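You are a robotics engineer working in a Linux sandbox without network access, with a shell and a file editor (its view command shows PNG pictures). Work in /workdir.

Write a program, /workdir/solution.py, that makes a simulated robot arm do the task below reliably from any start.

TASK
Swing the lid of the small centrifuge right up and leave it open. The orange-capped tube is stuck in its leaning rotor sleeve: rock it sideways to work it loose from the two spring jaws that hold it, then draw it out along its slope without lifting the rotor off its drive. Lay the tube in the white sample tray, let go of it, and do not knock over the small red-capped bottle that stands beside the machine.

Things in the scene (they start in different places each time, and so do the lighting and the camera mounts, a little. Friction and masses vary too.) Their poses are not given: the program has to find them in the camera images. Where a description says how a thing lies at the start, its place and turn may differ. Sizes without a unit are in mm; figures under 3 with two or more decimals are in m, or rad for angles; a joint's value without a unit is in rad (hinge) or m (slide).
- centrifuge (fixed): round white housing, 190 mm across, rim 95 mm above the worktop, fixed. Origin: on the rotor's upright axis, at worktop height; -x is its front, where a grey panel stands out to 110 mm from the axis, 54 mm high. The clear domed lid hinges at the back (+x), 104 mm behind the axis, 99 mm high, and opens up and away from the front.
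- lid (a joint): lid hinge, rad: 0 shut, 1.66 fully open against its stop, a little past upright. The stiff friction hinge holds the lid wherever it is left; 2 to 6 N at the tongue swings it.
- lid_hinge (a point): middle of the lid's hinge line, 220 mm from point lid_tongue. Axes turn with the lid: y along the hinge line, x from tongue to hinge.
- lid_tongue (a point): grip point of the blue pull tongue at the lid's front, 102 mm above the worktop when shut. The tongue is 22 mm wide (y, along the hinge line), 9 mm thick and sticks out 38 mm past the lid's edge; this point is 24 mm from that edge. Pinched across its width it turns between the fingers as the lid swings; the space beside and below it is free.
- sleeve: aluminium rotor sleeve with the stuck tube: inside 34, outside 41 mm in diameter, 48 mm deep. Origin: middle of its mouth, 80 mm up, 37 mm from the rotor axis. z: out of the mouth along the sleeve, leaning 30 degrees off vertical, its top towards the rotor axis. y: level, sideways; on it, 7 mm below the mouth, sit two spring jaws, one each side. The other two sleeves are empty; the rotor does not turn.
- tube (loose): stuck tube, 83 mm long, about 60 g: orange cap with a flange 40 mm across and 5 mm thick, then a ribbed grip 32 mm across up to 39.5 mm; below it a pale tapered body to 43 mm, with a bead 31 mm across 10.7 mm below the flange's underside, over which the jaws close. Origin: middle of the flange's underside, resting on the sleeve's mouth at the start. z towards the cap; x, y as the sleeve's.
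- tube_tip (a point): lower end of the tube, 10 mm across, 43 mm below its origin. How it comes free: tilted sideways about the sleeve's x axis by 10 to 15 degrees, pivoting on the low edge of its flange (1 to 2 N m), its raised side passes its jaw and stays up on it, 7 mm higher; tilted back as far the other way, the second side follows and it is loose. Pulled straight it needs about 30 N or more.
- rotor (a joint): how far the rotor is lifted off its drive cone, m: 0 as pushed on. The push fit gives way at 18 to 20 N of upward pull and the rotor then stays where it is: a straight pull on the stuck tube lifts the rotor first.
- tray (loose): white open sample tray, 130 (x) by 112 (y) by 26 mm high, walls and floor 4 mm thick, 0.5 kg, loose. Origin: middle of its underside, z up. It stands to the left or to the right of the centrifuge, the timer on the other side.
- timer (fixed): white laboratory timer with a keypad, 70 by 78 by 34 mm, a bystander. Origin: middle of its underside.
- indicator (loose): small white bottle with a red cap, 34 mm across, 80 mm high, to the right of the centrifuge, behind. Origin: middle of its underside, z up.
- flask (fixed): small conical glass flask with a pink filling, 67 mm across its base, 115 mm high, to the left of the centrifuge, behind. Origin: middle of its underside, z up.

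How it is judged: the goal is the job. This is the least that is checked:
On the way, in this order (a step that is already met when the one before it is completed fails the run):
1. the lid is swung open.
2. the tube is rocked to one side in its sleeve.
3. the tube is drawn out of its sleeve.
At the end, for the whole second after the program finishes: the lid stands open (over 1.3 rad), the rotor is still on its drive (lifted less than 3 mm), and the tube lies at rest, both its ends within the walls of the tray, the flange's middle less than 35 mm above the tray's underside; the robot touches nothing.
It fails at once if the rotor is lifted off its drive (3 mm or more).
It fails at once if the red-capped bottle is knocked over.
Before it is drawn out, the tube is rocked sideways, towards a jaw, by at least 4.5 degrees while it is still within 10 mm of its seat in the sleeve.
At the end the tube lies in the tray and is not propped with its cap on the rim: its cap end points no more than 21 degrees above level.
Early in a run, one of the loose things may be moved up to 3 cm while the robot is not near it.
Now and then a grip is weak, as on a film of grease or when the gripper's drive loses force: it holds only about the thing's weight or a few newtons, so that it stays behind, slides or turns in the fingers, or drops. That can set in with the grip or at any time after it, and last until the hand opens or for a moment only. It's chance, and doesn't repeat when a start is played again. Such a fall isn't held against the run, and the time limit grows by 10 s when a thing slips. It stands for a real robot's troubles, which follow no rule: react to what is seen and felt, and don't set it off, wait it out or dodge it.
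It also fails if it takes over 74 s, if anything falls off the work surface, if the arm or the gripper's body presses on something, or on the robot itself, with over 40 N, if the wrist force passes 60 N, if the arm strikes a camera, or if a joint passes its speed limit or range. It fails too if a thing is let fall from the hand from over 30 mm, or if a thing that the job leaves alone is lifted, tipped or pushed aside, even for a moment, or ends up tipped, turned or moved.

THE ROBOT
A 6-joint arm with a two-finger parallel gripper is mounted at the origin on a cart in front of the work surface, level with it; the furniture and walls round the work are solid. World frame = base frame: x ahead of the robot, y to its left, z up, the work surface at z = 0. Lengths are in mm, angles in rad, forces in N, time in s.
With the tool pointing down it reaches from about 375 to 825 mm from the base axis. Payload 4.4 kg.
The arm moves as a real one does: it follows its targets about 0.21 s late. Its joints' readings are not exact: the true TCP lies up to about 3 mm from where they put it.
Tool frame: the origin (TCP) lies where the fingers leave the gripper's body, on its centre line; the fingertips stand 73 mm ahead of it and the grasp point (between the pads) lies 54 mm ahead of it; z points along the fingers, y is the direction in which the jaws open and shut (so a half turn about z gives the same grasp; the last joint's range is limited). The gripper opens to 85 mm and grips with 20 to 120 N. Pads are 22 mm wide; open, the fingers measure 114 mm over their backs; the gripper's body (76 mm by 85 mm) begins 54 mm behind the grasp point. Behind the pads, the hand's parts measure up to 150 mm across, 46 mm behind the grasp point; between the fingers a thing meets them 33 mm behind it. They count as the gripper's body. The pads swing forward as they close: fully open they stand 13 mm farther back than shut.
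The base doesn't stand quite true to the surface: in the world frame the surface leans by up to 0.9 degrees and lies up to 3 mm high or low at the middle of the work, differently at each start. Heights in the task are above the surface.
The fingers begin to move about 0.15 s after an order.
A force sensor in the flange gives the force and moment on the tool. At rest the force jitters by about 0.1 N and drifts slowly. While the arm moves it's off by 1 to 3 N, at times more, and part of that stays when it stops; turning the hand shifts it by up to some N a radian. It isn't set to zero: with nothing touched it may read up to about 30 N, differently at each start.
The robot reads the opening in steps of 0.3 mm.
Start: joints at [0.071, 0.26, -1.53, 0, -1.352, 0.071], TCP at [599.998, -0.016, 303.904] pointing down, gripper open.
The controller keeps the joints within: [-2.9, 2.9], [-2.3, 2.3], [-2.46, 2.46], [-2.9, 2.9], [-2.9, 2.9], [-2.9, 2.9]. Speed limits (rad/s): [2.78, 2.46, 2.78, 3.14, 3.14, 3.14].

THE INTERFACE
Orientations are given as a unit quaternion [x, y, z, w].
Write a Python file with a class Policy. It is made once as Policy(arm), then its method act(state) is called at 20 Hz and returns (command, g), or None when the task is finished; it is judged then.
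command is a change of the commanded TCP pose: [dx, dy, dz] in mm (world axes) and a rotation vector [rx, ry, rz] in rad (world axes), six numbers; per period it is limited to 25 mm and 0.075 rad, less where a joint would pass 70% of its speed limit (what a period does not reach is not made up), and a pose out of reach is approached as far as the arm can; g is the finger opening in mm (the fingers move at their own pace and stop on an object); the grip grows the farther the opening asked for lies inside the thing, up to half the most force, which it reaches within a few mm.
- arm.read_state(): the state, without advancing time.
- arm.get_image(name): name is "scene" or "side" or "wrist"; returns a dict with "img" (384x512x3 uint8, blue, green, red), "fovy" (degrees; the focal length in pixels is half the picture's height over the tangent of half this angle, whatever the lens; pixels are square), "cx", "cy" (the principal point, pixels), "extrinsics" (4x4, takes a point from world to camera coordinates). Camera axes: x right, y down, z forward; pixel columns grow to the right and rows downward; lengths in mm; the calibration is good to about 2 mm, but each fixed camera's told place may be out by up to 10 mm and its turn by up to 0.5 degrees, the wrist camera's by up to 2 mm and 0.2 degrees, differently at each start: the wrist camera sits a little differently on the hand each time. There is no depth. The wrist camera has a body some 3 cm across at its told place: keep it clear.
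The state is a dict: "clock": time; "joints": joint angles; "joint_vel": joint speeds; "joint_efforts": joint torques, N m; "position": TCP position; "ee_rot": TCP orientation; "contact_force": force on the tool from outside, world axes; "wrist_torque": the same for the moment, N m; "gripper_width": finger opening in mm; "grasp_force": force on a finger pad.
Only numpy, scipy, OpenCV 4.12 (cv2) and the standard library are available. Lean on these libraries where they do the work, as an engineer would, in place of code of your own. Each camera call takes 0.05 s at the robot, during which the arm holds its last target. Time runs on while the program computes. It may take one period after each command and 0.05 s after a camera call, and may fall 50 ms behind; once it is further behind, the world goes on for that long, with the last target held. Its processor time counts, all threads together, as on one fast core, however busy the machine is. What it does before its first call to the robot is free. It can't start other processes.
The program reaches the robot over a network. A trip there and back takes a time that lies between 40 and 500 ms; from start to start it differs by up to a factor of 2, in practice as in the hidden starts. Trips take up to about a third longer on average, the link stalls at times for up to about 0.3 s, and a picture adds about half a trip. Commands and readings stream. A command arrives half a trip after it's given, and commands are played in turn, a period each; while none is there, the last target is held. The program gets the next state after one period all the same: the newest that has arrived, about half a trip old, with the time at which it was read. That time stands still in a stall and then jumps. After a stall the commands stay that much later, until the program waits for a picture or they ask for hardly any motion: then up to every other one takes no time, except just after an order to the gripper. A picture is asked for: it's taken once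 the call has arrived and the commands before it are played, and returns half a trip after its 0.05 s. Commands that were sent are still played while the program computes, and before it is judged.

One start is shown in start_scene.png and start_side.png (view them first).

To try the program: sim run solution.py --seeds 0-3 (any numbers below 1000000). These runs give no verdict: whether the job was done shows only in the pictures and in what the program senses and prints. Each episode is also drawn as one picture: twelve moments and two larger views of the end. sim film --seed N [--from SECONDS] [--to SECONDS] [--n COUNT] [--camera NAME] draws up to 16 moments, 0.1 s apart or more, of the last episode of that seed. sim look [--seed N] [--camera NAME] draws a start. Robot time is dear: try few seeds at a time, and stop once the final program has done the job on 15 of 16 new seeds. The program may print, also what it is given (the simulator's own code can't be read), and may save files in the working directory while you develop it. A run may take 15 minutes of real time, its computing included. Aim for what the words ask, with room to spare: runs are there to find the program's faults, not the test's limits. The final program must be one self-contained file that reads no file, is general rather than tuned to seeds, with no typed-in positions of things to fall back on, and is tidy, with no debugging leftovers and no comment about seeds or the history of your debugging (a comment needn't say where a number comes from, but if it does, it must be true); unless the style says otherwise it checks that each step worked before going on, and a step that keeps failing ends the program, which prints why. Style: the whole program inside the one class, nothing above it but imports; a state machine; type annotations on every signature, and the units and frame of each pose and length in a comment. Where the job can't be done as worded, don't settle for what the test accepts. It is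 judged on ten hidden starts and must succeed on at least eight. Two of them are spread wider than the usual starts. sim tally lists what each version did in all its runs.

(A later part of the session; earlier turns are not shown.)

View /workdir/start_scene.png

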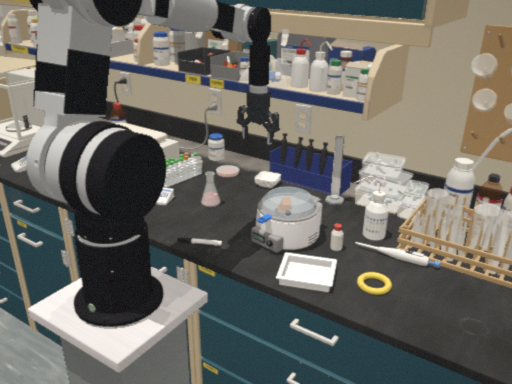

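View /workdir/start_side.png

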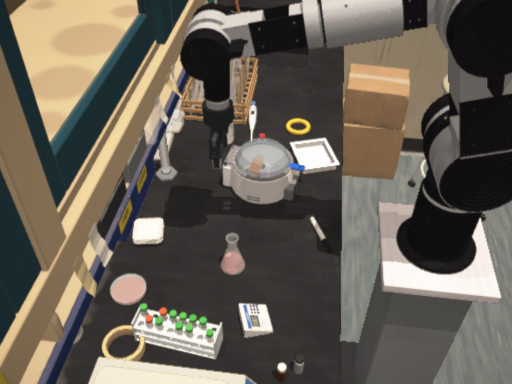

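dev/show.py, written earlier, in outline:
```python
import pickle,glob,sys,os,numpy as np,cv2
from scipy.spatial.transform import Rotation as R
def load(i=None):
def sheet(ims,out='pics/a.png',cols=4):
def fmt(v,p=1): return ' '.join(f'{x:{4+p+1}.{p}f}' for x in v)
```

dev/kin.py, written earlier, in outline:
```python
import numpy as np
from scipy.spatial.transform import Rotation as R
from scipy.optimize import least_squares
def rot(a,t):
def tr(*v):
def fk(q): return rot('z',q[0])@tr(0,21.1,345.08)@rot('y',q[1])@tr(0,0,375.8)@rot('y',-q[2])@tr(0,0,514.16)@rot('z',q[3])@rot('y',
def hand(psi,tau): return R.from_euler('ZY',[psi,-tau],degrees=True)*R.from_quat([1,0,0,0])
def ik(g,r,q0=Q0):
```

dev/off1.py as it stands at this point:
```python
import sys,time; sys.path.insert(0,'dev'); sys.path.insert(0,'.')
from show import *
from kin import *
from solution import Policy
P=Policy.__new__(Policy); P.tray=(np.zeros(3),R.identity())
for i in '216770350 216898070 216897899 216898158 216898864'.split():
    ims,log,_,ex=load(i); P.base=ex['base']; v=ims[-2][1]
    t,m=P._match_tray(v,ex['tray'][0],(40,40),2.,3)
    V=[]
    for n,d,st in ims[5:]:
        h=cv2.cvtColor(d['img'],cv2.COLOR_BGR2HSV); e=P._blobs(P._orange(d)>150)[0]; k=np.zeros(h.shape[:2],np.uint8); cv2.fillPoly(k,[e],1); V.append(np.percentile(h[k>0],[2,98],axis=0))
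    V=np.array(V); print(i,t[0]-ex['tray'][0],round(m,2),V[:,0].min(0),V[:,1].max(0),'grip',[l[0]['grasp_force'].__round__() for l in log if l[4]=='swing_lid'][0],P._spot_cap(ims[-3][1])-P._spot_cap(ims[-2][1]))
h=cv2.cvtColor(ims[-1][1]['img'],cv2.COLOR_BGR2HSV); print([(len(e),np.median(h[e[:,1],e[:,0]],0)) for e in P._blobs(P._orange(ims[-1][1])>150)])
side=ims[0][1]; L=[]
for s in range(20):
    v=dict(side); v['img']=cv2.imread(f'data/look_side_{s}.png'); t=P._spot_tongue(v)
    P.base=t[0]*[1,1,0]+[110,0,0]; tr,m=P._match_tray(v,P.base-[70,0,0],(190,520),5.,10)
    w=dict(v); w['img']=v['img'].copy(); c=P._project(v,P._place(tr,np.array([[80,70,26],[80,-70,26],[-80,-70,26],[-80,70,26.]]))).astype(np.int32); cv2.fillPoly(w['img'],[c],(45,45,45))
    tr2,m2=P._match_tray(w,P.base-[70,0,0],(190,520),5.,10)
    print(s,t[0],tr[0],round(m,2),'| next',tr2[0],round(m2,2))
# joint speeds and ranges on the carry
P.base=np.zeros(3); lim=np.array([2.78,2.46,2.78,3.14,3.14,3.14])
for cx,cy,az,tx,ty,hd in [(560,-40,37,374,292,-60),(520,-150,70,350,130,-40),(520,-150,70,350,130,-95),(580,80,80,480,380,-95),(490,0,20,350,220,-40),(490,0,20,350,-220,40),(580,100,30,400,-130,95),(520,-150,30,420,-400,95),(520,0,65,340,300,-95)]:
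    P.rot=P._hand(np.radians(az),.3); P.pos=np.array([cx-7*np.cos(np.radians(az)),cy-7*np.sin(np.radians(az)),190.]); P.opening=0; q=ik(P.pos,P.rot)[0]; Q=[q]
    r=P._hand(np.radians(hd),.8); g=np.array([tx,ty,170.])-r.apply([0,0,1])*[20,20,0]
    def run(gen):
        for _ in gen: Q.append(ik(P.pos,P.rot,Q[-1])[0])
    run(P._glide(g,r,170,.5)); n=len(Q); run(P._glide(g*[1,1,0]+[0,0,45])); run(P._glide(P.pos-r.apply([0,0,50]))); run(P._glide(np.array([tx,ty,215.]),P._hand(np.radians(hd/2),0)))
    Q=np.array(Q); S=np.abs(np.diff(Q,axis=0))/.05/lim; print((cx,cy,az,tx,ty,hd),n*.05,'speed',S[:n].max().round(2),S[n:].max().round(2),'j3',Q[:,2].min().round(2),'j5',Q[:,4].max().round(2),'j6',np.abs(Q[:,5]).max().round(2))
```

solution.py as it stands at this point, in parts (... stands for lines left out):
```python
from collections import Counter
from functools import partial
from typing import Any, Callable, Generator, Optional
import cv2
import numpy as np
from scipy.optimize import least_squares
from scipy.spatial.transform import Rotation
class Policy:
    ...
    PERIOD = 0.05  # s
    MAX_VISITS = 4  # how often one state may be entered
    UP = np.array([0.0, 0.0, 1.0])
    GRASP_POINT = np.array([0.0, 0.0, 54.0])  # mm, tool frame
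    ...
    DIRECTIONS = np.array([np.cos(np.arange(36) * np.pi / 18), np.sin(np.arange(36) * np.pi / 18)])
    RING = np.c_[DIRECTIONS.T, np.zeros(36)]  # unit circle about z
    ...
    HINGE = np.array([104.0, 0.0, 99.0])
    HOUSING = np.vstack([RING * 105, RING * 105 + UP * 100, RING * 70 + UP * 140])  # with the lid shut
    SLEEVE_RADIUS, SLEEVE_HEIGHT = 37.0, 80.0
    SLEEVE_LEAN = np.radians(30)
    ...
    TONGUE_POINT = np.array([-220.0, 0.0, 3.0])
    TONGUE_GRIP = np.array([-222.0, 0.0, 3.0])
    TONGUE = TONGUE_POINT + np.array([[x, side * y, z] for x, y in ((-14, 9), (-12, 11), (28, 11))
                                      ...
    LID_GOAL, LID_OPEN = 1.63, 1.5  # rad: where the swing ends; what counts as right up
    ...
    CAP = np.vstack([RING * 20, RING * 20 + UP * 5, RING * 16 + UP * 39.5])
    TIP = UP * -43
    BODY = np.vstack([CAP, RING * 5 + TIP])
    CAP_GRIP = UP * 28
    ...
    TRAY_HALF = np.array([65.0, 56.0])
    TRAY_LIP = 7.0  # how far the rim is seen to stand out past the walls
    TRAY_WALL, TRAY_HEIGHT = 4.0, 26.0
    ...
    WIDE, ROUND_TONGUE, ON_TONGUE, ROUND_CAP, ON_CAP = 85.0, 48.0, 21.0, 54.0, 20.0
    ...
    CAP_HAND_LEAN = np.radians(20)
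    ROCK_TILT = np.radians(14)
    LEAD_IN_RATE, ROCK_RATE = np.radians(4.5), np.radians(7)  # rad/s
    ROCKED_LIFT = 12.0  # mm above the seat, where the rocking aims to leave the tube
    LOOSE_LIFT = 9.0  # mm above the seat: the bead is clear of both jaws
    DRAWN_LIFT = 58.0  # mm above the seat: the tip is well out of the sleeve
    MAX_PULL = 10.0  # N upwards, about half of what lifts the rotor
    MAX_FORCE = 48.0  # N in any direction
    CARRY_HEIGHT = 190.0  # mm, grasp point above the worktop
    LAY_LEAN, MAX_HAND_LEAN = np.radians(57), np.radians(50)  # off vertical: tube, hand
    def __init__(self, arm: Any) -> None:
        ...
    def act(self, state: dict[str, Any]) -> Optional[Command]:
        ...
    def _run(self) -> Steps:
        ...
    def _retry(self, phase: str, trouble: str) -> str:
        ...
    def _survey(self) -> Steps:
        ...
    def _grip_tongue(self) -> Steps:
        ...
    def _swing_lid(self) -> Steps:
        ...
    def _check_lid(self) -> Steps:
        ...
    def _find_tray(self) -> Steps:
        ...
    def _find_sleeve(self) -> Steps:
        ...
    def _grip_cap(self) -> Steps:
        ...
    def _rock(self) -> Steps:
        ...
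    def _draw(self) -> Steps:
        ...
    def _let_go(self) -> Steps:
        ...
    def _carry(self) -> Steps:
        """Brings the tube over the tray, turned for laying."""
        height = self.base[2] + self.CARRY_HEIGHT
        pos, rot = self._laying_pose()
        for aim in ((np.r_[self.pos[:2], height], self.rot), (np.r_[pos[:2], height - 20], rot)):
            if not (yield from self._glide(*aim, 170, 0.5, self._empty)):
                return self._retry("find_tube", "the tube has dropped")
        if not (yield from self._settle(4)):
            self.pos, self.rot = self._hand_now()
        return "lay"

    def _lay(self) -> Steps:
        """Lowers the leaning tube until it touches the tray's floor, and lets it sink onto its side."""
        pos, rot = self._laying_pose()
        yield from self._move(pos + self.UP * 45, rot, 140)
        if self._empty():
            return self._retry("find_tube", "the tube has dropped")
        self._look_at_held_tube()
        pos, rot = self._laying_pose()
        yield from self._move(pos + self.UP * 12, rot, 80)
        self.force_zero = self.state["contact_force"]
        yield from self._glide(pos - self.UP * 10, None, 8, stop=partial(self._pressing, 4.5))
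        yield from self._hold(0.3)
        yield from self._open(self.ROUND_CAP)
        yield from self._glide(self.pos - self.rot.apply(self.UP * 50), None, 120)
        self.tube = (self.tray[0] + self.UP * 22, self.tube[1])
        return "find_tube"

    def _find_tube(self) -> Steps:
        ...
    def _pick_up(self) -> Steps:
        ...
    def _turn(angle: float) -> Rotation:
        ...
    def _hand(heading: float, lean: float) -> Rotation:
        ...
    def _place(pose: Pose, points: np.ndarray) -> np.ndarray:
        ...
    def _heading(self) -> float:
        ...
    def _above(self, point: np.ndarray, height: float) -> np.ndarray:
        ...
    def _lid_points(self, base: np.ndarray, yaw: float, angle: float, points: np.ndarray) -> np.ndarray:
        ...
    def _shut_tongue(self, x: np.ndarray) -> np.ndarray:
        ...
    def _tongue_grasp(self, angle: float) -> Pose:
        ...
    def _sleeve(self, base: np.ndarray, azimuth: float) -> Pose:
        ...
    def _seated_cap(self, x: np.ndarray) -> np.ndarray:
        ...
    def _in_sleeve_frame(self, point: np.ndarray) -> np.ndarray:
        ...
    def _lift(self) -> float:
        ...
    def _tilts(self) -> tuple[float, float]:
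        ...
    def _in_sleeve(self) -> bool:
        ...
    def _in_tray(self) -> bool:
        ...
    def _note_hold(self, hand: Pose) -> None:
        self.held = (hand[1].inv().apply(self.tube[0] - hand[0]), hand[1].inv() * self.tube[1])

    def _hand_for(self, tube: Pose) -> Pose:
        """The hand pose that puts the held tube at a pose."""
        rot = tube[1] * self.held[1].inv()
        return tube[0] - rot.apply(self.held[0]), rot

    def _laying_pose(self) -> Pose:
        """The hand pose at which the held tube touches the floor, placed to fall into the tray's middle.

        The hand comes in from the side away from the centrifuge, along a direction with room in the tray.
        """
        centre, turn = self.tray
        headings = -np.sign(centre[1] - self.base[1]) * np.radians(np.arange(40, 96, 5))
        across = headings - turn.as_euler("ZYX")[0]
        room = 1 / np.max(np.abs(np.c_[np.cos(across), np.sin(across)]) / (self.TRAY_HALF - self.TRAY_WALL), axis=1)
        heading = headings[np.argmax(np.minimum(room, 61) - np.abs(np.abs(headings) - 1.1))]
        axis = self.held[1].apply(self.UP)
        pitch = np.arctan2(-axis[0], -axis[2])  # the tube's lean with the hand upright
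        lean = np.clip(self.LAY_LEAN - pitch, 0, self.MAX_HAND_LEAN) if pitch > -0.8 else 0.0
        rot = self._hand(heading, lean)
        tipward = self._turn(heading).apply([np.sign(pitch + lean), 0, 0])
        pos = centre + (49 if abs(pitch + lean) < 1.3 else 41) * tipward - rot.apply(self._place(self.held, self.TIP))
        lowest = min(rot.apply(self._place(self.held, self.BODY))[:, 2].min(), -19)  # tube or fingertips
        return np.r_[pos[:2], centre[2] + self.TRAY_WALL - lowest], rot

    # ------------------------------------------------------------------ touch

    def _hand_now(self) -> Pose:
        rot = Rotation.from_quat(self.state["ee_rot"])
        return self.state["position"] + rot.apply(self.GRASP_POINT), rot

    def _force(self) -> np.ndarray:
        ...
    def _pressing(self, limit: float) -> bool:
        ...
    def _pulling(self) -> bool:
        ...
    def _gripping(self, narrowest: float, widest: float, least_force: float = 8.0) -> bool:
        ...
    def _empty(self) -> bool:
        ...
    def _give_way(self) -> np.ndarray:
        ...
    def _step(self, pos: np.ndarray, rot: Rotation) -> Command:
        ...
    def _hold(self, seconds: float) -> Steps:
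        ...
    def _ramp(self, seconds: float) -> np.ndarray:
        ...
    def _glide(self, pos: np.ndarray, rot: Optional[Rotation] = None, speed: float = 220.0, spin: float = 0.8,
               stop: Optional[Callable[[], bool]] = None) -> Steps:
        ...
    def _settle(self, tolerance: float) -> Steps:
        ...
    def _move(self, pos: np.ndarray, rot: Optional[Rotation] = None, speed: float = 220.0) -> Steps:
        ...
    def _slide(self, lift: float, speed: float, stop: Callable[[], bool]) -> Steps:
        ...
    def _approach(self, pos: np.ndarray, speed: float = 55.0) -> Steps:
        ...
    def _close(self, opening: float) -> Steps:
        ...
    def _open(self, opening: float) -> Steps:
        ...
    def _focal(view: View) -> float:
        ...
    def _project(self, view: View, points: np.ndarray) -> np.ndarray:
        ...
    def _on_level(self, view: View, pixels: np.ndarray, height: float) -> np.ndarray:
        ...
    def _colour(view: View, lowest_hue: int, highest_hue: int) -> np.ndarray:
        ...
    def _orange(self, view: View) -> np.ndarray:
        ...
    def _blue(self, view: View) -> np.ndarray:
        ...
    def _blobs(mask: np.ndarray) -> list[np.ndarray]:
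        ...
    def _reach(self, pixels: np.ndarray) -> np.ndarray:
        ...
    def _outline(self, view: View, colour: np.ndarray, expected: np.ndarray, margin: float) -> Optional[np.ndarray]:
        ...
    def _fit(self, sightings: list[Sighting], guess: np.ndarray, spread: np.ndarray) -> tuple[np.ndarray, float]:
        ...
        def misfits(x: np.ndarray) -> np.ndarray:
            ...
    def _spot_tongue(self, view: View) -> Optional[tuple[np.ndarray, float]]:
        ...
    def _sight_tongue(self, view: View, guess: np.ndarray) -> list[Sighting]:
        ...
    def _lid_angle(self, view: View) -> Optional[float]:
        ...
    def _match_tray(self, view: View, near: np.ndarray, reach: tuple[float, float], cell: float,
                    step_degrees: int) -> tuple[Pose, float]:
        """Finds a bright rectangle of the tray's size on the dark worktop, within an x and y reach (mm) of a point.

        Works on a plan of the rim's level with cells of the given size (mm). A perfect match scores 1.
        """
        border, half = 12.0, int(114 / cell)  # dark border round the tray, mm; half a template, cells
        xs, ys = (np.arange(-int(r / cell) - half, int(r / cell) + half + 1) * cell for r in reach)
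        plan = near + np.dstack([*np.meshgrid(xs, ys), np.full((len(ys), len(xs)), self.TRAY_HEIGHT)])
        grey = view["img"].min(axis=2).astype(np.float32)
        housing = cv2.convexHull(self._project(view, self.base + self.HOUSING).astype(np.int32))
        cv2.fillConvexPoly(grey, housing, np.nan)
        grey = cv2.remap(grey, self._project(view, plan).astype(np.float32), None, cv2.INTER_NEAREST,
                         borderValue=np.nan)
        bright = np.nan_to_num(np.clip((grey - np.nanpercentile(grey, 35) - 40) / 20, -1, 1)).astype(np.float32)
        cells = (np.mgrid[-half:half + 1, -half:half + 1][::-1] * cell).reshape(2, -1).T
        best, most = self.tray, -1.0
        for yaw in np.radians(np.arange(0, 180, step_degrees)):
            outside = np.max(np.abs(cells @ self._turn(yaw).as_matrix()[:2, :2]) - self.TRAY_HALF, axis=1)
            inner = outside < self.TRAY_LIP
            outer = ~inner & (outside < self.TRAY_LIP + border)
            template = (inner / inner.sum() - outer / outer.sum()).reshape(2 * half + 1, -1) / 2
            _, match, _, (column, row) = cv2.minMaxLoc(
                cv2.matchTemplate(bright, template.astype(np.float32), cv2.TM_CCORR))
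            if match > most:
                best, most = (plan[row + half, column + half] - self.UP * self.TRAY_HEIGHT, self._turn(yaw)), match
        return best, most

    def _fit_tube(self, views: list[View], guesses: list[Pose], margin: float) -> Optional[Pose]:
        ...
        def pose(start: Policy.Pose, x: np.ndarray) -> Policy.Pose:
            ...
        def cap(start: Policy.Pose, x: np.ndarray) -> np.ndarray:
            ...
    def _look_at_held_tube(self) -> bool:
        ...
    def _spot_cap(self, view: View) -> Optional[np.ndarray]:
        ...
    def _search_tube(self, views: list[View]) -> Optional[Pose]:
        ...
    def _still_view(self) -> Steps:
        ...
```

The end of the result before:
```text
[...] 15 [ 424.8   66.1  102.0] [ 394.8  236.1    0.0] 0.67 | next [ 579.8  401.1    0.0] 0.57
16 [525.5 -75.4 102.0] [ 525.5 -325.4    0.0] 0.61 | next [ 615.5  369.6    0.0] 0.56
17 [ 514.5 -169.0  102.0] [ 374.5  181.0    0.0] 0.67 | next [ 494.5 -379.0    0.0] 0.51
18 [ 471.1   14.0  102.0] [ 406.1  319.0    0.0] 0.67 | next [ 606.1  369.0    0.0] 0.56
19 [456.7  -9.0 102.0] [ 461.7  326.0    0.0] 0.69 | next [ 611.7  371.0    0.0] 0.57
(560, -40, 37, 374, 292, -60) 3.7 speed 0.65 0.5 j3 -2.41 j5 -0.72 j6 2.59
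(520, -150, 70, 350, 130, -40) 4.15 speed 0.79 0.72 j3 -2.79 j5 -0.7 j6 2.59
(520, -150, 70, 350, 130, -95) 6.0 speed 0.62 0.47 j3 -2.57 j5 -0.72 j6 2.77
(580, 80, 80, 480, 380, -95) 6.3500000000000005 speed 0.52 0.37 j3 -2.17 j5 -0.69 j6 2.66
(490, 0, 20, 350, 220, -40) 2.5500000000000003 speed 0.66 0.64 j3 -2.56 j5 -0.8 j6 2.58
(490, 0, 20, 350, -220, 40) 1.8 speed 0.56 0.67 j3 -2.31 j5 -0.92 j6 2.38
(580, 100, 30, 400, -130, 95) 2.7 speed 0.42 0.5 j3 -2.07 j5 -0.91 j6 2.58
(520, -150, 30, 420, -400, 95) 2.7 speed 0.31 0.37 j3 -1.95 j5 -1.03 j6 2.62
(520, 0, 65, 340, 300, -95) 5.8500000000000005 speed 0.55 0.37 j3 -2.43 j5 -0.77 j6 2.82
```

```bash
cd /workdir; python3 - <<'E'
s=open('solution.py').read()
def rep(a,b):
    global s
    assert s.count(a)==1,(a,s.count(a)); s=s.replace(a,b)
a=s.index("    def _laying_pose"); b=s.index("    # ------------------------------------------------------------------ touch")
s=s[:a]+'''    def _laying_line(self) -> tuple[float, float]:
        """The heading along which to lay the tube, and the room (mm) from the tray's middle to its wall there.

        The hand leans in across the arm from the side away from the centrifuge, its wrist well out from the base.
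        """
        centre, turn = self.tray
        angles = np.radians(np.arange(70, 126, 5))  # between the tray's bearing and the heading
        headings = np.arctan2(centre[1], centre[0]) - np.sign(centre[1] - self.base[1]) * angles
        wrists = centre[:2] - 260 * np.c_[np.cos(headings), np.sin(headings)]  # mm
        cramped = np.maximum(420 - np.linalg.norm(wrists, axis=1), 0)
        across = headings - turn.as_euler("ZYX")[0]
        halves = (self.TRAY_HALF - self.TRAY_WALL) / (np.abs(np.c_[np.cos(across), np.sin(across)]) + 1e-6)
        rooms = np.minimum(halves.min(axis=1), self.TRAY_HALF[0] - self.TRAY_WALL)
        best = np.argmax(rooms - cramped - np.abs(angles - np.pi / 2))
        return headings[best], rooms[best]

    def _laying_pose(self) -> Pose:
        """The hand pose at which the held tube touches the floor, placed to settle in the tray's middle."""
        heading, room = self._laying_line()
        axis = self.held[1].apply(self.UP)
        pitch = np.arctan2(-axis[0], -axis[2])  # the tube's lean with the hand upright
        lean = np.clip(self.LAY_LEAN - pitch, 0, self.MAX_HAND_LEAN) if pitch > -0.8 else 0.0
        rot = self._hand(heading, lean)
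        ahead = room - 12 if abs(pitch + lean) < 1.3 else 41  # mm; a leaning tube slides back as it settles
        tip = self.tray[0] + self._turn(heading).apply([np.sign(pitch + lean) * ahead, 0, 0])
        pos = tip - rot.apply(self._place(self.held, self.TIP))
        lowest = min(rot.apply(self._place(self.held, self.BODY))[:, 2].min(), -19)  # mm, tube or fingertips
        return np.r_[pos[:2], self.tray[0][2] + self.TRAY_WALL - lowest], rot

'''+s[b:]
rep('''        """Brings the tube over the tray, turned for laying."""
        height = self.base[2] + self.CARRY_HEIGHT
        pos, rot = self._laying_pose()
        for aim in ((np.r_[self.pos[:2], height], self.rot), (np.r_[pos[:2], height - 20], rot)):
            if not (yield from self._glide(*aim, 170, 0.5, self._empty)):
''','''        """Lifts the tube clear and brings it over the tray, the hand upright and turned for laying."""
        height = self.base[2] + self.CARRY_HEIGHT
        rot = self._hand(self._laying_line()[0], 0)
        for aim in ((np.r_[self.pos[:2], height], self.rot), (np.r_[self.tray[0][:2], height - 20], rot)):
            if not (yield from self._glide(*aim, 170, 0.65, self._empty)):
''')
rep("yield from self._move(pos + self.UP * 45, rot, 140)","yield from self._move(pos + self.UP * 45, rot, 90)")
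rep('''        grey = view["img"].min(axis=2).astype(np.float32)
''','''        grey = view["img"].min(axis=2).astype(np.float32)
        coloured = (view["img"].max(axis=2) - grey > 60).astype(np.uint8)
        grey[cv2.dilate(coloured, np.ones((7, 7), np.uint8)) > 0] = 0
''')
rep("np.nanpercentile(grey, 35)","np.nanpercentile(grey, 40)")
rep("np.full((len(ys), len(xs)), self.TRAY_HEIGHT)","np.full((len(ys), len(xs)), level)")
rep("- self.UP * self.TRAY_HEIGHT, self._turn(yaw))","- self.UP * level, self._turn(yaw))")
rep("        border, half = 12.0, int(114 / cell)  # dark border round the tray, mm; half a template, cells\n","        level = self.TRAY_HEIGHT - 2 * cell\n        gap, border = 2 * cell, 12.0\n        half = int((np.linalg.norm(self.TRAY_HALF + self.TRAY_LIP + gap + border)) / cell)\n")
rep("outer = ~inner & (outside < self.TRAY_LIP + border)","outer = np.abs(outside - self.TRAY_LIP - gap - border / 2) < border / 2")
open('solution.py','w').write(s)
s=open('dev/off1.py').read()
s=s[:s.index("# joint speeds")]
open('dev/off1.py','w').write(s)
E
cat > dev/off2.py <<'E'
import sys,time; sys.path.insert(0,'dev'); sys.path.insert(0,'.')
from show import *
from kin import *
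from solution import Policy
P=Policy.__new__(Policy); lim=np.array([2.78,2.46,2.78,3.14,3.14,3.14]); rng=np.random.default_rng(0)
for k in range(40):
    cx,cy,az=rng.uniform(490,600),rng.uniform(-170,110),rng.uniform(15,85); s=rng.choice([-1,1])
    while 1:
        tx,ty=rng.uniform(345,520),cy+s*rng.uniform(170,420)
        if np.hypot(tx,ty)>385 and abs(ty)<400: break
    P.base=np.array([cx,cy,0]); P.tray=(np.array([tx,ty,0]),P._turn(rng.uniform(0,3.14))); P.held=(np.array([0,0,28.]),R.from_euler('y',.2)*R.from_euler('x',np.pi)); P.held=(-P.held[1].apply([0,0,28.]),P.held[1])
    P.rot=P._hand(np.radians(az),.3); P.pos=np.array([cx-7*np.cos(np.radians(az)),cy-7*np.sin(np.radians(az)),190.]); P.opening=0; q=ik(P.pos,P.rot)[0]; Q=[q]
    def run(gen):
        n=len(Q)-1
        for _ in gen: Q.append(ik(P.pos,P.rot,Q[-1])[0])
        return round(float((np.abs(np.diff(np.array(Q[n:]),axis=0))/.05/lim).max()),2)
    hd,room=P._laying_line(); g,r=P._laying_pose()
    S=[run(P._glide(np.array([tx,ty,170.]),P._hand(hd,0),170,.65)),run(P._glide(g+[0,0,45],r,90)),run(P._glide(g,None,80)),run(P._glide(P.pos-r.apply([0,0,50]),None,120)),run(P._glide(np.array([tx,ty,215.]),P._hand(hd/2,0)))]
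    Q=np.array(Q); print(np.round([cx,cy,az,tx,ty,np.degrees(hd),room]),round(len(Q)*.05,1),'speed',S,'j3',Q[:,2].min().round(2),'j5',Q[:,4].max().round(2),'j6',np.abs(Q[:,5]).max().round(2))
E
python3 dev/off1.py; python3 dev/off2.py
```

```text
216770350 [-2.0  0.0  0.0] 0.89 [  10.0  171.0  113.0] [  12.0  199.1  238.0] grip 26 [-0.3  0.2  0.0]
216898070 [ 0.0  2.0  0.0] 0.86 [   9.0  143.0  121.0] [  12.0  185.0  244.0] grip 26 [ 0.2  0.0  0.0]
216897899 [ 0.0  0.0  0.0] 0.87 [  10.0  168.5  101.0] [  12.0  200.1  236.0] grip 27 [ 0.1 -0.1  0.0]
216898158 [-2.0  2.0  0.0] 0.83 [  10.0  168.0  101.0] [  12.0  197.0  240.0] grip 26 [ 0.2 -0.1  0.0]
216898864 [ 0.0  2.0  0.0] 0.83 [   8.0  146.0  124.0] [  13.0  183.0  229.0] grip 28 [ 0.3  0.1  0.0]
[(222, array([  10.0,  166.0,  184.5])), (66, array([   9.0,  159.0,   84.0]))]
0 [452.2 -15.1 102.0] [ 392.2 -265.1    0.0] 0.83 | next [ 607.2  369.9    0.0] 0.43
1 [ 490.0   42.8  102.0] [ 420.0  257.8    0.0] 1.0 | next [ 615.0  372.8    0.0] 0.42
2 [459.1 -23.8 102.0] [ 464.1 -258.8    0.0] 0.84 | next [ 589.1  361.2    0.0] 0.36
3 [ 422.4 -208.1  102.0] [ 472.4  211.9    0.0] 0.96 | next [ 272.4  251.9    0.0] 0.31
4 [459.3 -21.8 102.0] [ 359.3  298.2    0.0] 0.9 | next [ 614.3  368.2    0.0] 0.43
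5 [ 488.2   26.6  102.0] [ 448.2 -293.4    0.0] 0.79 | next [ 598.2  351.6    0.0] 0.42
6 [ 448.3 -123.3  102.0] [ 428.3 -403.3    0.0] 0.76 | next [ 618.3  356.7    0.0] 0.42
7 [ 468.1   19.1  102.0] [ 368.1  234.1    0.0] 0.89 | next [ 623.1  384.1    0.0] 0.42
8 [437.8 -15.0 102.0] [ 442.8  255.0    0.0] 0.99 | next [ 592.8  350.0    0.0] 0.42
9 [481.3 -74.6 102.0] [ 406.3 -324.6    0.0] 0.78 | next [ 606.3  355.4    0.0] 0.42
10 [ 465.9 -152.7  102.0] [ 475.9  262.3    0.0] 0.89 | next [ 495.9 -322.7    0.0] 0.4
11 [507.0 -77.6 102.0] [ 522.0  252.4    0.0] 0.93 | next [ 622.0  367.4    0.0] 0.42
12 [ 428.2   47.8  102.0] [ 463.2 -237.2    0.0] 0.81 | next [ 598.2  372.8    0.0] 0.42
13 [ 481.7   53.9  102.0] [ 441.7 -386.1    0.0] 0.82 | next [ 586.7  383.9    0.0] 0.43
14 [495.8 -66.1 102.0] [ 445.8  283.9    0.0] 1.0 | next [ 605.8  373.9    0.0] 0.41
15 [ 424.8   66.1  102.0] [ 394.8  206.1    0.0] 0.92 | next [ 589.8  396.1    0.0] 0.38
16 [525.5 -75.4 102.0] [ 510.5 -325.4    0.0] 0.8 | next [ 615.5  364.6    0.0] 0.42
17 [ 514.5 -169.0  102.0] [ 379.5  191.0    0.0] 0.93 | next [ 619.5  351.0    0.0] 0.39
18 [ 471.1   14.0  102.0] [ 416.1  299.0    0.0] 0.98 | next [ 606.1  359.0    0.0] 0.42
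19 [456.7  -9.0 102.0] [ 451.7  316.0    0.0] 0.99 | next [ 611.7  366.0    0.0] 0.42
[ 560.0  -94.0   18.0  488.0 -265.0   96.0   61.0] 6.5 speed [0.3, 0.36, 0.05, 0.1, 0.4] j3 -1.95 j5 -0.94 j6 2.53
[ 494.0   34.0   27.0  496.0 -271.0   61.0   61.0] 5.9 speed [0.25, 0.33, 0.06, 0.06, 0.51] j3 -2.16 j5 -0.94 j6 2.29
[ 536.0 -162.0   24.0  413.0 -366.0   73.0   61.0] 5.6 speed [0.31, 0.33, 0.06, 0.08, 0.42] j3 -1.92 j5 -1.0 j6 2.46
[548.0 -83.0  49.0 501.0 320.0 -57.0  61.0] 7.0 speed [0.49, 0.32, 0.06, 0.06, 0.49] j3 -1.98 j5 -0.99 j6 2.42
[553.0 -80.0  57.0 414.0 313.0 -83.0  61.0] 8.0 speed [0.48, 0.35, 0.06, 0.09, 0.41] j3 -2.08 j5 -0.98 j6 2.65
[ 559.0 -146.0   73.0  483.0 -376.0   32.0   61.0] 5.4 speed [0.19, 0.41, 0.07, 0.06, 0.53] j3 -1.71 j5 -1.09 j6 2.13
[496.0 -76.0  26.0 484.0 152.0 -53.0  59.0] 6.2 speed [0.45, 0.48, 0.08, 0.07, 0.65] j3 -2.15 j5 -0.97 j6 2.46
[ 535.0 -114.0   21.0  447.0 -359.0   66.0   61.0] 5.7 speed [0.29, 0.29, 0.06, 0.07, 0.44] j3 -1.99 j5 -0.96 j6 2.37
[512.0  94.0  41.0 432.0 370.0 -49.0  61.0] 6.5 speed [0.44, 0.33, 0.06, 0.06, 0.49] j3 -2.08 j5 -0.94 j6 2.45
[ 599.0   96.0   47.0  478.0 -199.0   67.0   61.0] 6.0 speed [0.16, 0.36, 0.07, 0.06, 0.54] j3 -1.86 j5 -0.99 j6 2.34
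[576.0 -54.0  66.0 508.0 145.0 -74.0  61.0] 8.0 speed [0.41, 0.35, 0.07, 0.07, 0.53] j3 -1.93 j5 -1.02 j6 2.49
[592.0 101.0  16.0 513.0 308.0 -59.0  61.0] 6.2 speed [0.36, 0.32, 0.06, 0.06, 0.49] j3 -1.92 j5 -0.88 j6 2.41
[ 588.0   60.0   49.0  485.0 -341.0   55.0   61.0] 6.5 speed [0.12, 0.33, 0.06, 0.06, 0.47] j3 -1.83 j5 -1.01 j6 2.26
[ 549.0  -46.0   80.0  352.0 -399.0   56.0   61.0] 6.4 speed [0.12, 0.3, 0.06, 0.07, 0.44] j3 -1.85 j5 -1.17 j6 2.41
[ 493.0   31.0   16.0  435.0 -371.0   50.0   61.0] 6.4 speed [0.25, 0.33, 0.06, 0.06, 0.48] j3 -2.19 j5 -0.91 j6 2.28
[ 583.0 -151.0   39.0  420.0  260.0  -58.0   61.0] 6.7 speed [0.52, 0.37, 0.07, 0.07, 0.53] j3 -2.05 j5 -0.99 j6 2.53
[ 518.0 -102.0   77.0  367.0 -344.0   52.0   61.0] 5.7 speed [0.1, 0.34, 0.07, 0.07, 0.5] j3 -1.9 j5 -1.16 j6 2.38
[ 551.0   57.0   54.0  395.0 -217.0   91.0   61.0] 6.1 speed [0.23, 0.37, 0.06, 0.07, 0.46] j3 -2.04 j5 -1.04 j6 2.59
[ 559.0   99.0   41.0  449.0 -284.0   58.0   61.0] 6.4 speed [0.16, 0.35, 0.07, 0.06, 0.52] j3 -1.95 j5 -0.95 j6 2.33
[535.0  85.0  18.0 489.0 359.0 -54.0  61.0] 6.0 speed [0.4, 0.32, 0.06, 0.06, 0.49] j3 -2.08 j5 -0.88 j6 2.4
[ 491.0  -68.0   21.0  510.0 -269.0   97.0   61.0] 6.5 speed [0.31, 0.36, 0.05, 0.11, 0.4] j3 -2.14 j5 -0.96 j6 2.51
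[497.0 -63.0  45.0 431.0 351.0 -51.0  61.0] 6.7 speed [0.52, 0.34, 0.06, 0.07, 0.5] j3 -2.13 j5 -0.99 j6 2.46
[524.0 -94.0  75.0 434.0 162.0 -60.0  61.0] 7.7 speed [0.44, 0.43, 0.08, 0.07, 0.6] j3 -2.16 j5 -1.05 j6 2.53
[ 525.0 -119.0   77.0  487.0  218.0  -66.0   61.0] 8.0 speed [0.45, 0.35, 0.07, 0.07, 0.52] j3 -2.01 j5 -1.04 j6 2.49
[592.0  40.0  75.0 370.0 377.0 -44.0  61.0] 7.2 speed [0.48, 0.35, 0.07, 0.07, 0.5] j3 -1.99 j5 -1.02 j6 2.49
[ 508.0  -59.0   79.0  443.0 -374.0   50.0   61.0] 5.9 speed [0.1, 0.33, 0.06, 0.06, 0.48] j3 -1.83 j5 -1.18 j6 2.27
[548.0 -23.0  21.0 445.0 148.0 -72.0  61.0] 6.7 speed [0.39, 0.38, 0.07, 0.07, 0.54] j3 -2.07 j5 -0.92 j6 2.56
[598.0  -5.0  37.0 378.0 333.0 -84.0  59.0] 7.5 speed [0.46, 0.37, 0.06, 0.09, 0.4] j3 -2.04 j5 -0.94 j6 2.7
[ 554.0   -1.0   82.0  432.0 -357.0   50.0   61.0] 6.2 speed [0.11, 0.34, 0.06, 0.06, 0.49] j3 -1.79 j5 -1.17 j6 2.29
[ 533.0 -152.0   66.0  505.0 -354.0   55.0   61.0] 5.2 speed [0.11, 0.33, 0.06, 0.06, 0.46] j3 -1.73 j5 -1.21 j6 2.23
[498.0  73.0  59.0 426.0 370.0 -49.0  61.0] 7.0 speed [0.46, 0.34, 0.06, 0.06, 0.49] j3 -2.08 j5 -0.99 j6 2.45
[ 500.0   -8.0   29.0  486.0 -300.0   53.0   61.0] 5.8 speed [0.2, 0.35, 0.06, 0.06, 0.52] j3 -2.12 j5 -0.96 j6 2.25
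[510.0 100.0  71.0 412.0 351.0 -50.0  61.0] 7.3 speed [0.44, 0.35, 0.06, 0.07, 0.5] j3 -2.04 j5 -1.0 j6 2.48
[ 576.0  -34.0   45.0  499.0 -226.0   71.0   61.0] 5.3 speed [0.19, 0.32, 0.06, 0.06, 0.51] j3 -1.84 j5 -1.04 j6 2.34
[577.0  54.0  38.0 384.0 314.0 -51.0  61.0] 6.5 speed [0.45, 0.36, 0.07, 0.07, 0.52] j3 -2.03 j5 -0.94 j6 2.53
[ 550.0 -138.0   43.0  345.0  218.0  -58.0   61.0] 6.8 speed [0.52, 0.4, 0.08, 0.08, 0.55] j3 -2.21 j5 -1.01 j6 2.62
[ 505.0   27.0   72.0  493.0 -249.0   53.0   61.0] 5.6 speed [0.1, 0.39, 0.07, 0.06, 0.56] j3 -1.92 j5 -1.13 j6 2.25
[597.0 -29.0  68.0 505.0 260.0 -63.0  61.0] 7.6 speed [0.43, 0.34, 0.06, 0.06, 0.52] j3 -1.88 j5 -1.02 j6 2.45
[567.0 -88.0  69.0 361.0 180.0 -49.0  59.0] 7.2 speed [0.46, 0.48, 0.09, 0.08, 0.63] j3 -2.34 j5 -1.05 j6 2.59
[542.0 -50.0  45.0 448.0 151.0 -66.0  61.0] 7.2 speed [0.42, 0.4, 0.08, 0.07, 0.57] j3 -2.1 j5 -0.99 j6 2.54
```

```bash
cd /workdir; cat > dev/inj.txt <<'E'
_Logged = Policy
class Policy(_Logged):
    done = set(); on = None; n = 0; shift = None
    def act(s, st):
        if 'miss' in FAULTS and s.phase == 'rock' and 'miss' not in s.done:
            s.done.add('miss'); s.shift = s.tray; c = s.tray[0].copy(); c[:2] = [s.base[0] - 175, s.base[1] + np.sign(c[1] - s.base[1]) * 20]; s.tray = (c, s.tray[1])
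        if s.shift is not None and s.phase == 'find_tube': s.tray, s.shift = s.shift, None
        out = super().act(st)
        if out is None: return out
        c, g = out
        if s.phase == 'rock': s.n += 1
        for f, cond, w in (('lid', s.phase == 'swing_lid' and s.lid > 0.45, 27), ('rock', s.n > 50, 38), ('draw', s.phase == 'draw', 36),
                           ('drop', s.phase == 'carry', 42)):
            if f in FAULTS and f not in s.done and cond: s.done.add(f); s.on = w; s.k = 0; print('   INJECT', f)
        if s.on:
            s.k += 1
            if g > 45 or s.k > (34 if s.on == 36 else 14): s.on = None
            else: g = s.on
        return c, g
E
run(){ (cat solution.py dev/wrap.txt; echo "FAULTS=$2"; cat dev/inj.txt) > dev/try_$1.py; sim run dev/try_$1.py --seeds $1; }
run 5 "['lid','miss']"; run 6 "['rock']"; run 7 "['draw']"
```

```text
seed 5: stopped at 59.82 s: the arm or the gripper's body pressed on something with over 40 N (gripper body on centrifuge_c13) (59.82 s, 0.49 s of it while the program computed)
  peaks (forces smoothed over 0.04 s; joint_speed as a share of its limit): {'wrist_N': 41.09, 'joint_speed': 0.58}
  printed:
    log 217367367
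      [2.5] survey [583.19  61.56  -5.77] yaw -4.9 az 35.6 [0.39, 0.51]
      [5.2] grip_tongue  
       INJECT lid
    7.5 s, swing_lid: the grip on the tongue gave way.
      [7.5] swing_lid |F|max 28 Fz -12.0..8.9  
    8.9 s, check_lid: the lid stands at only 0.66 rad.
      [8.9] check_lid lid 0.66 
      [11.9] grip_tongue  
      [15.9] swing_lid |F|max 29 Fz -17.6..18.0  
      [18.3] check_lid lid 1.60 [('tray', [428.0, -218.0], 50, 0.97)]
      [20.4] find_tray  [('tray', [398.0, -200.0], 45, 0.95)]
      [24.4] find_sleeve [583.94  62.12  -5.38] yaw -4.9 az 38.0 [0.83]
      [27.9] grip_cap |F|max 3 Fz -1.0..2.1 held [-0. -0. -0.] pitch 10 
      [37.0] rock |F|max 21 Fz -7.7..19.4 tube@sleeve [ 1.53  1.15 12.06] tilt -0.7 held [-1.69  0.13  2.03] pitch 15 [0.37, 0.37, 0.37]
      [39.3] draw |F|max 2 Fz -1.3..0.4 tube@sleeve [ 0.93 -0.26 57.9 ] tilt 0.1 held [-1.05  0.2   1.79] pitch 14 [0.37, 0.37, 0.36]
      [41.7] carry  
      [47.7] lay |F|max 17 Fz -1.9..16.1 held [-1.08 -0.59  1.71] pitch 14 [0.46, 0.47, 0.46]
    51.4 s, find_tube: the tube does not lie in the tray.
      [51.4] find_tube tip [201.17 184.3   28.66] top [147.57 122.49  18.02] elev -7.4 [('tray', [358.0, -240.0], 138, 0.09), 2.05, 4.16, 2.25, 2.25, 2.03, 2.04, 0.36, 0.36]
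seed 5 drawn, picture: /workdir/pics/film_10_5.png
1 run
seed 6: ran (66.4 s, 0.42 s of it while the program computed)
  peaks (forces smoothed over 0.04 s; joint_speed as a share of its limit): {'wrist_N': 27.28, 'joint_speed': 0.44}
  printed:
    log 217490832
      [2.7] survey [536.97 -76.67  -1.62] yaw -3.0 az 46.6 [0.52, 0.57]
      [5.4] grip_tongue  
      [11.1] swing_lid |F|max 28 Fz -21.0..10.7  
      [13.5] check_lid lid 1.62 [('tray', [412.0, -322.0], 140, 0.88)]
      [15.7] find_tray  [('tray', [434.0, -320.0], 144, 0.94)]
      [19.7] find_sleeve [537.92 -77.02  -3.2 ] yaw -3.0 az 49.2 [0.43]
      [23.4] grip_cap |F|max 6 Fz -0.9..3.7 held [-0.  0.  0.] pitch 10 
       INJECT rock
    26.2 s, rock: the grip on the cap gave way.
      [26.2] rock |F|max 16 Fz -2.3..16.1 tube@sleeve [0. 0. 0.] tilt 0.0 held [-0.  0.  0.] pitch 10 
      [28.4] let_go tube@sleeve [-1.04 -1.72  8.42] tilt 16.6  [0.21]
      [32.8] grip_cap |F|max 2 Fz -0.7..1.4 held [0. 0. 0.] pitch 10 
    33.3 s, rock: the grip on the cap gave way.
      [33.3] rock |F|max 5 Fz -2.6..3.3 tube@sleeve [-1.04 -1.72  8.42] tilt 16.6 held [0. 0. 0.] pitch 10 
      [35.1] let_go tube@sleeve [-2.25 -1.5   7.61] tilt 16.8  [0.18]
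      [39.1] grip_cap |F|max 2 Fz -1.4..1.0 held [0. 0. 0.] pitch 12 
      [50.6] rock |F|max 7 Fz -2.8..1.2 tube@sleeve [ 1.14  0.29 11.43] tilt 0.9 held [-0.36  0.12  1.11] pitch 15 [0.27, 0.27, 0.27]
      [52.7] draw |F|max 3 Fz -2.7..-1.4 tube@sleeve [-0.4   0.48 57.28] tilt 0.2 held [0.08 0.43 1.17] pitch 14 [0.25, 0.25, 0.26]
      [55.2] carry  
      [61.2] lay |F|max 16 Fz -2.7..16.0 held [-0.77 -0.04  1.61] pitch 14 [0.22, 0.22, 0.22]
    Done at 64.7 s: the lid is open and the tube lies in the tray.
      [64.7] find_tube tip [ 21.96 -32.12  28.52] top [-25.27  34.9   19.36] elev -6.4 [('tray', [434.0, -320.0], 144, 0.86), 2.17, 2.26, 2.29, 2.29, 2.1, 0.61, 0.61, 0.61]
seed 6 drawn, picture: /workdir/pics/film_11_6.png
1 run
seed 7: ran (72.5 s, 0.59 s of it while the program computed)
  peaks (forces smoothed over 0.04 s; joint_speed as a share of its limit): {'wrist_N': 33.7, 'joint_speed': 0.52}
  printed:
    log 217646607
      [2.7] survey [558.03  16.09  -2.6 ] yaw -6.6 az 60.2 [0.32, 0.45]
      [5.5] grip_tongue  
      [11.1] swing_lid |F|max 35 Fz -20.4..14.4  
      [13.8] check_lid lid 1.60 [('tray', [363.0, 236.0], 160, 0.9)]
      [15.8] find_tray  [('tray', [341.0, 232.0], 156, 0.82)]
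      [20.1] find_sleeve [557.57  16.14  -2.2 ] yaw -6.6 az 60.2 [0.33]
      [23.8] grip_cap |F|max 3 Fz -1.7..0.9 held [-0. -0. -0.] pitch 10 
      [32.8] rock |F|max 18 Fz -4.6..16.9 tube@sleeve [ 1.95  0.95 12.33] tilt -1.1 held [-1.38 -0.91  1.98] pitch 14 [0.32, 0.33, 0.32]
       INJECT draw
    34.9 s, draw: the tube did not come clear of the sleeve.
      [34.9] draw |F|max 2 Fz -1.6..-0.0 tube@sleeve [-0.5   0.09  7.8 ] tilt -3.6 held [ 1.12 -2.11 54.43] pitch 32 [0.21, 0.82, 2.16]
      [36.5] let_go tube@sleeve [-0.87  0.17  6.8 ] tilt -3.8  [0.2]
      [40.3] grip_cap |F|max 3 Fz -1.2..1.9 held [-0. -0. -0.] pitch 19 
    40.6 s, rock: the grip on the cap gave way.
      [40.6] rock |F|max 2 Fz 0.3..1.7 tube@sleeve [-0.87  0.17  6.8 ] tilt -3.8 held [-0. -0. -0.] pitch 19 
      [42.4] let_go tube@sleeve [-1.06  0.28  6.52] tilt 3.4  [0.21]
      [46.5] grip_cap |F|max 3 Fz -1.0..2.9 held [-0. -0. -0.] pitch 19 
      [55.0] rock |F|max 10 Fz -1.9..6.1 tube@sleeve [ 1.69  0.39 12.74] tilt -0.5 held [ 0.9  -0.62 -0.57] pitch 19 [0.25, 0.25, 0.25]
      [57.1] draw |F|max 4 Fz -2.2..-0.7 tube@sleeve [ 1.34 -0.51 57.98] tilt -0.1 held [ 1.37 -0.64 -0.62] pitch 19 [0.3, 0.29, 0.3]
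      [61.4] carry  
      [67.3] lay |F|max 19 Fz -1.7..18.8 held [ 1.32 -0.48 -0.85] pitch 18 [0.27, 0.27, 0.27]
    Done at 70.7 s: the lid is open and the tube lies in the tray.
      [70.7] find_tube tip [-33.75  21.23  28.45] top [ 35.74 -22.85  22.55] elev -4.1 [('tray', [343.0, 234.0], 156, 0.69), 2.3, 2.3, 0.55, 0.55, 2.22, 2.22, 2.3, 2.3]
seed 7 drawn, picture: /workdir/pics/film_12_7.png
1 run
```

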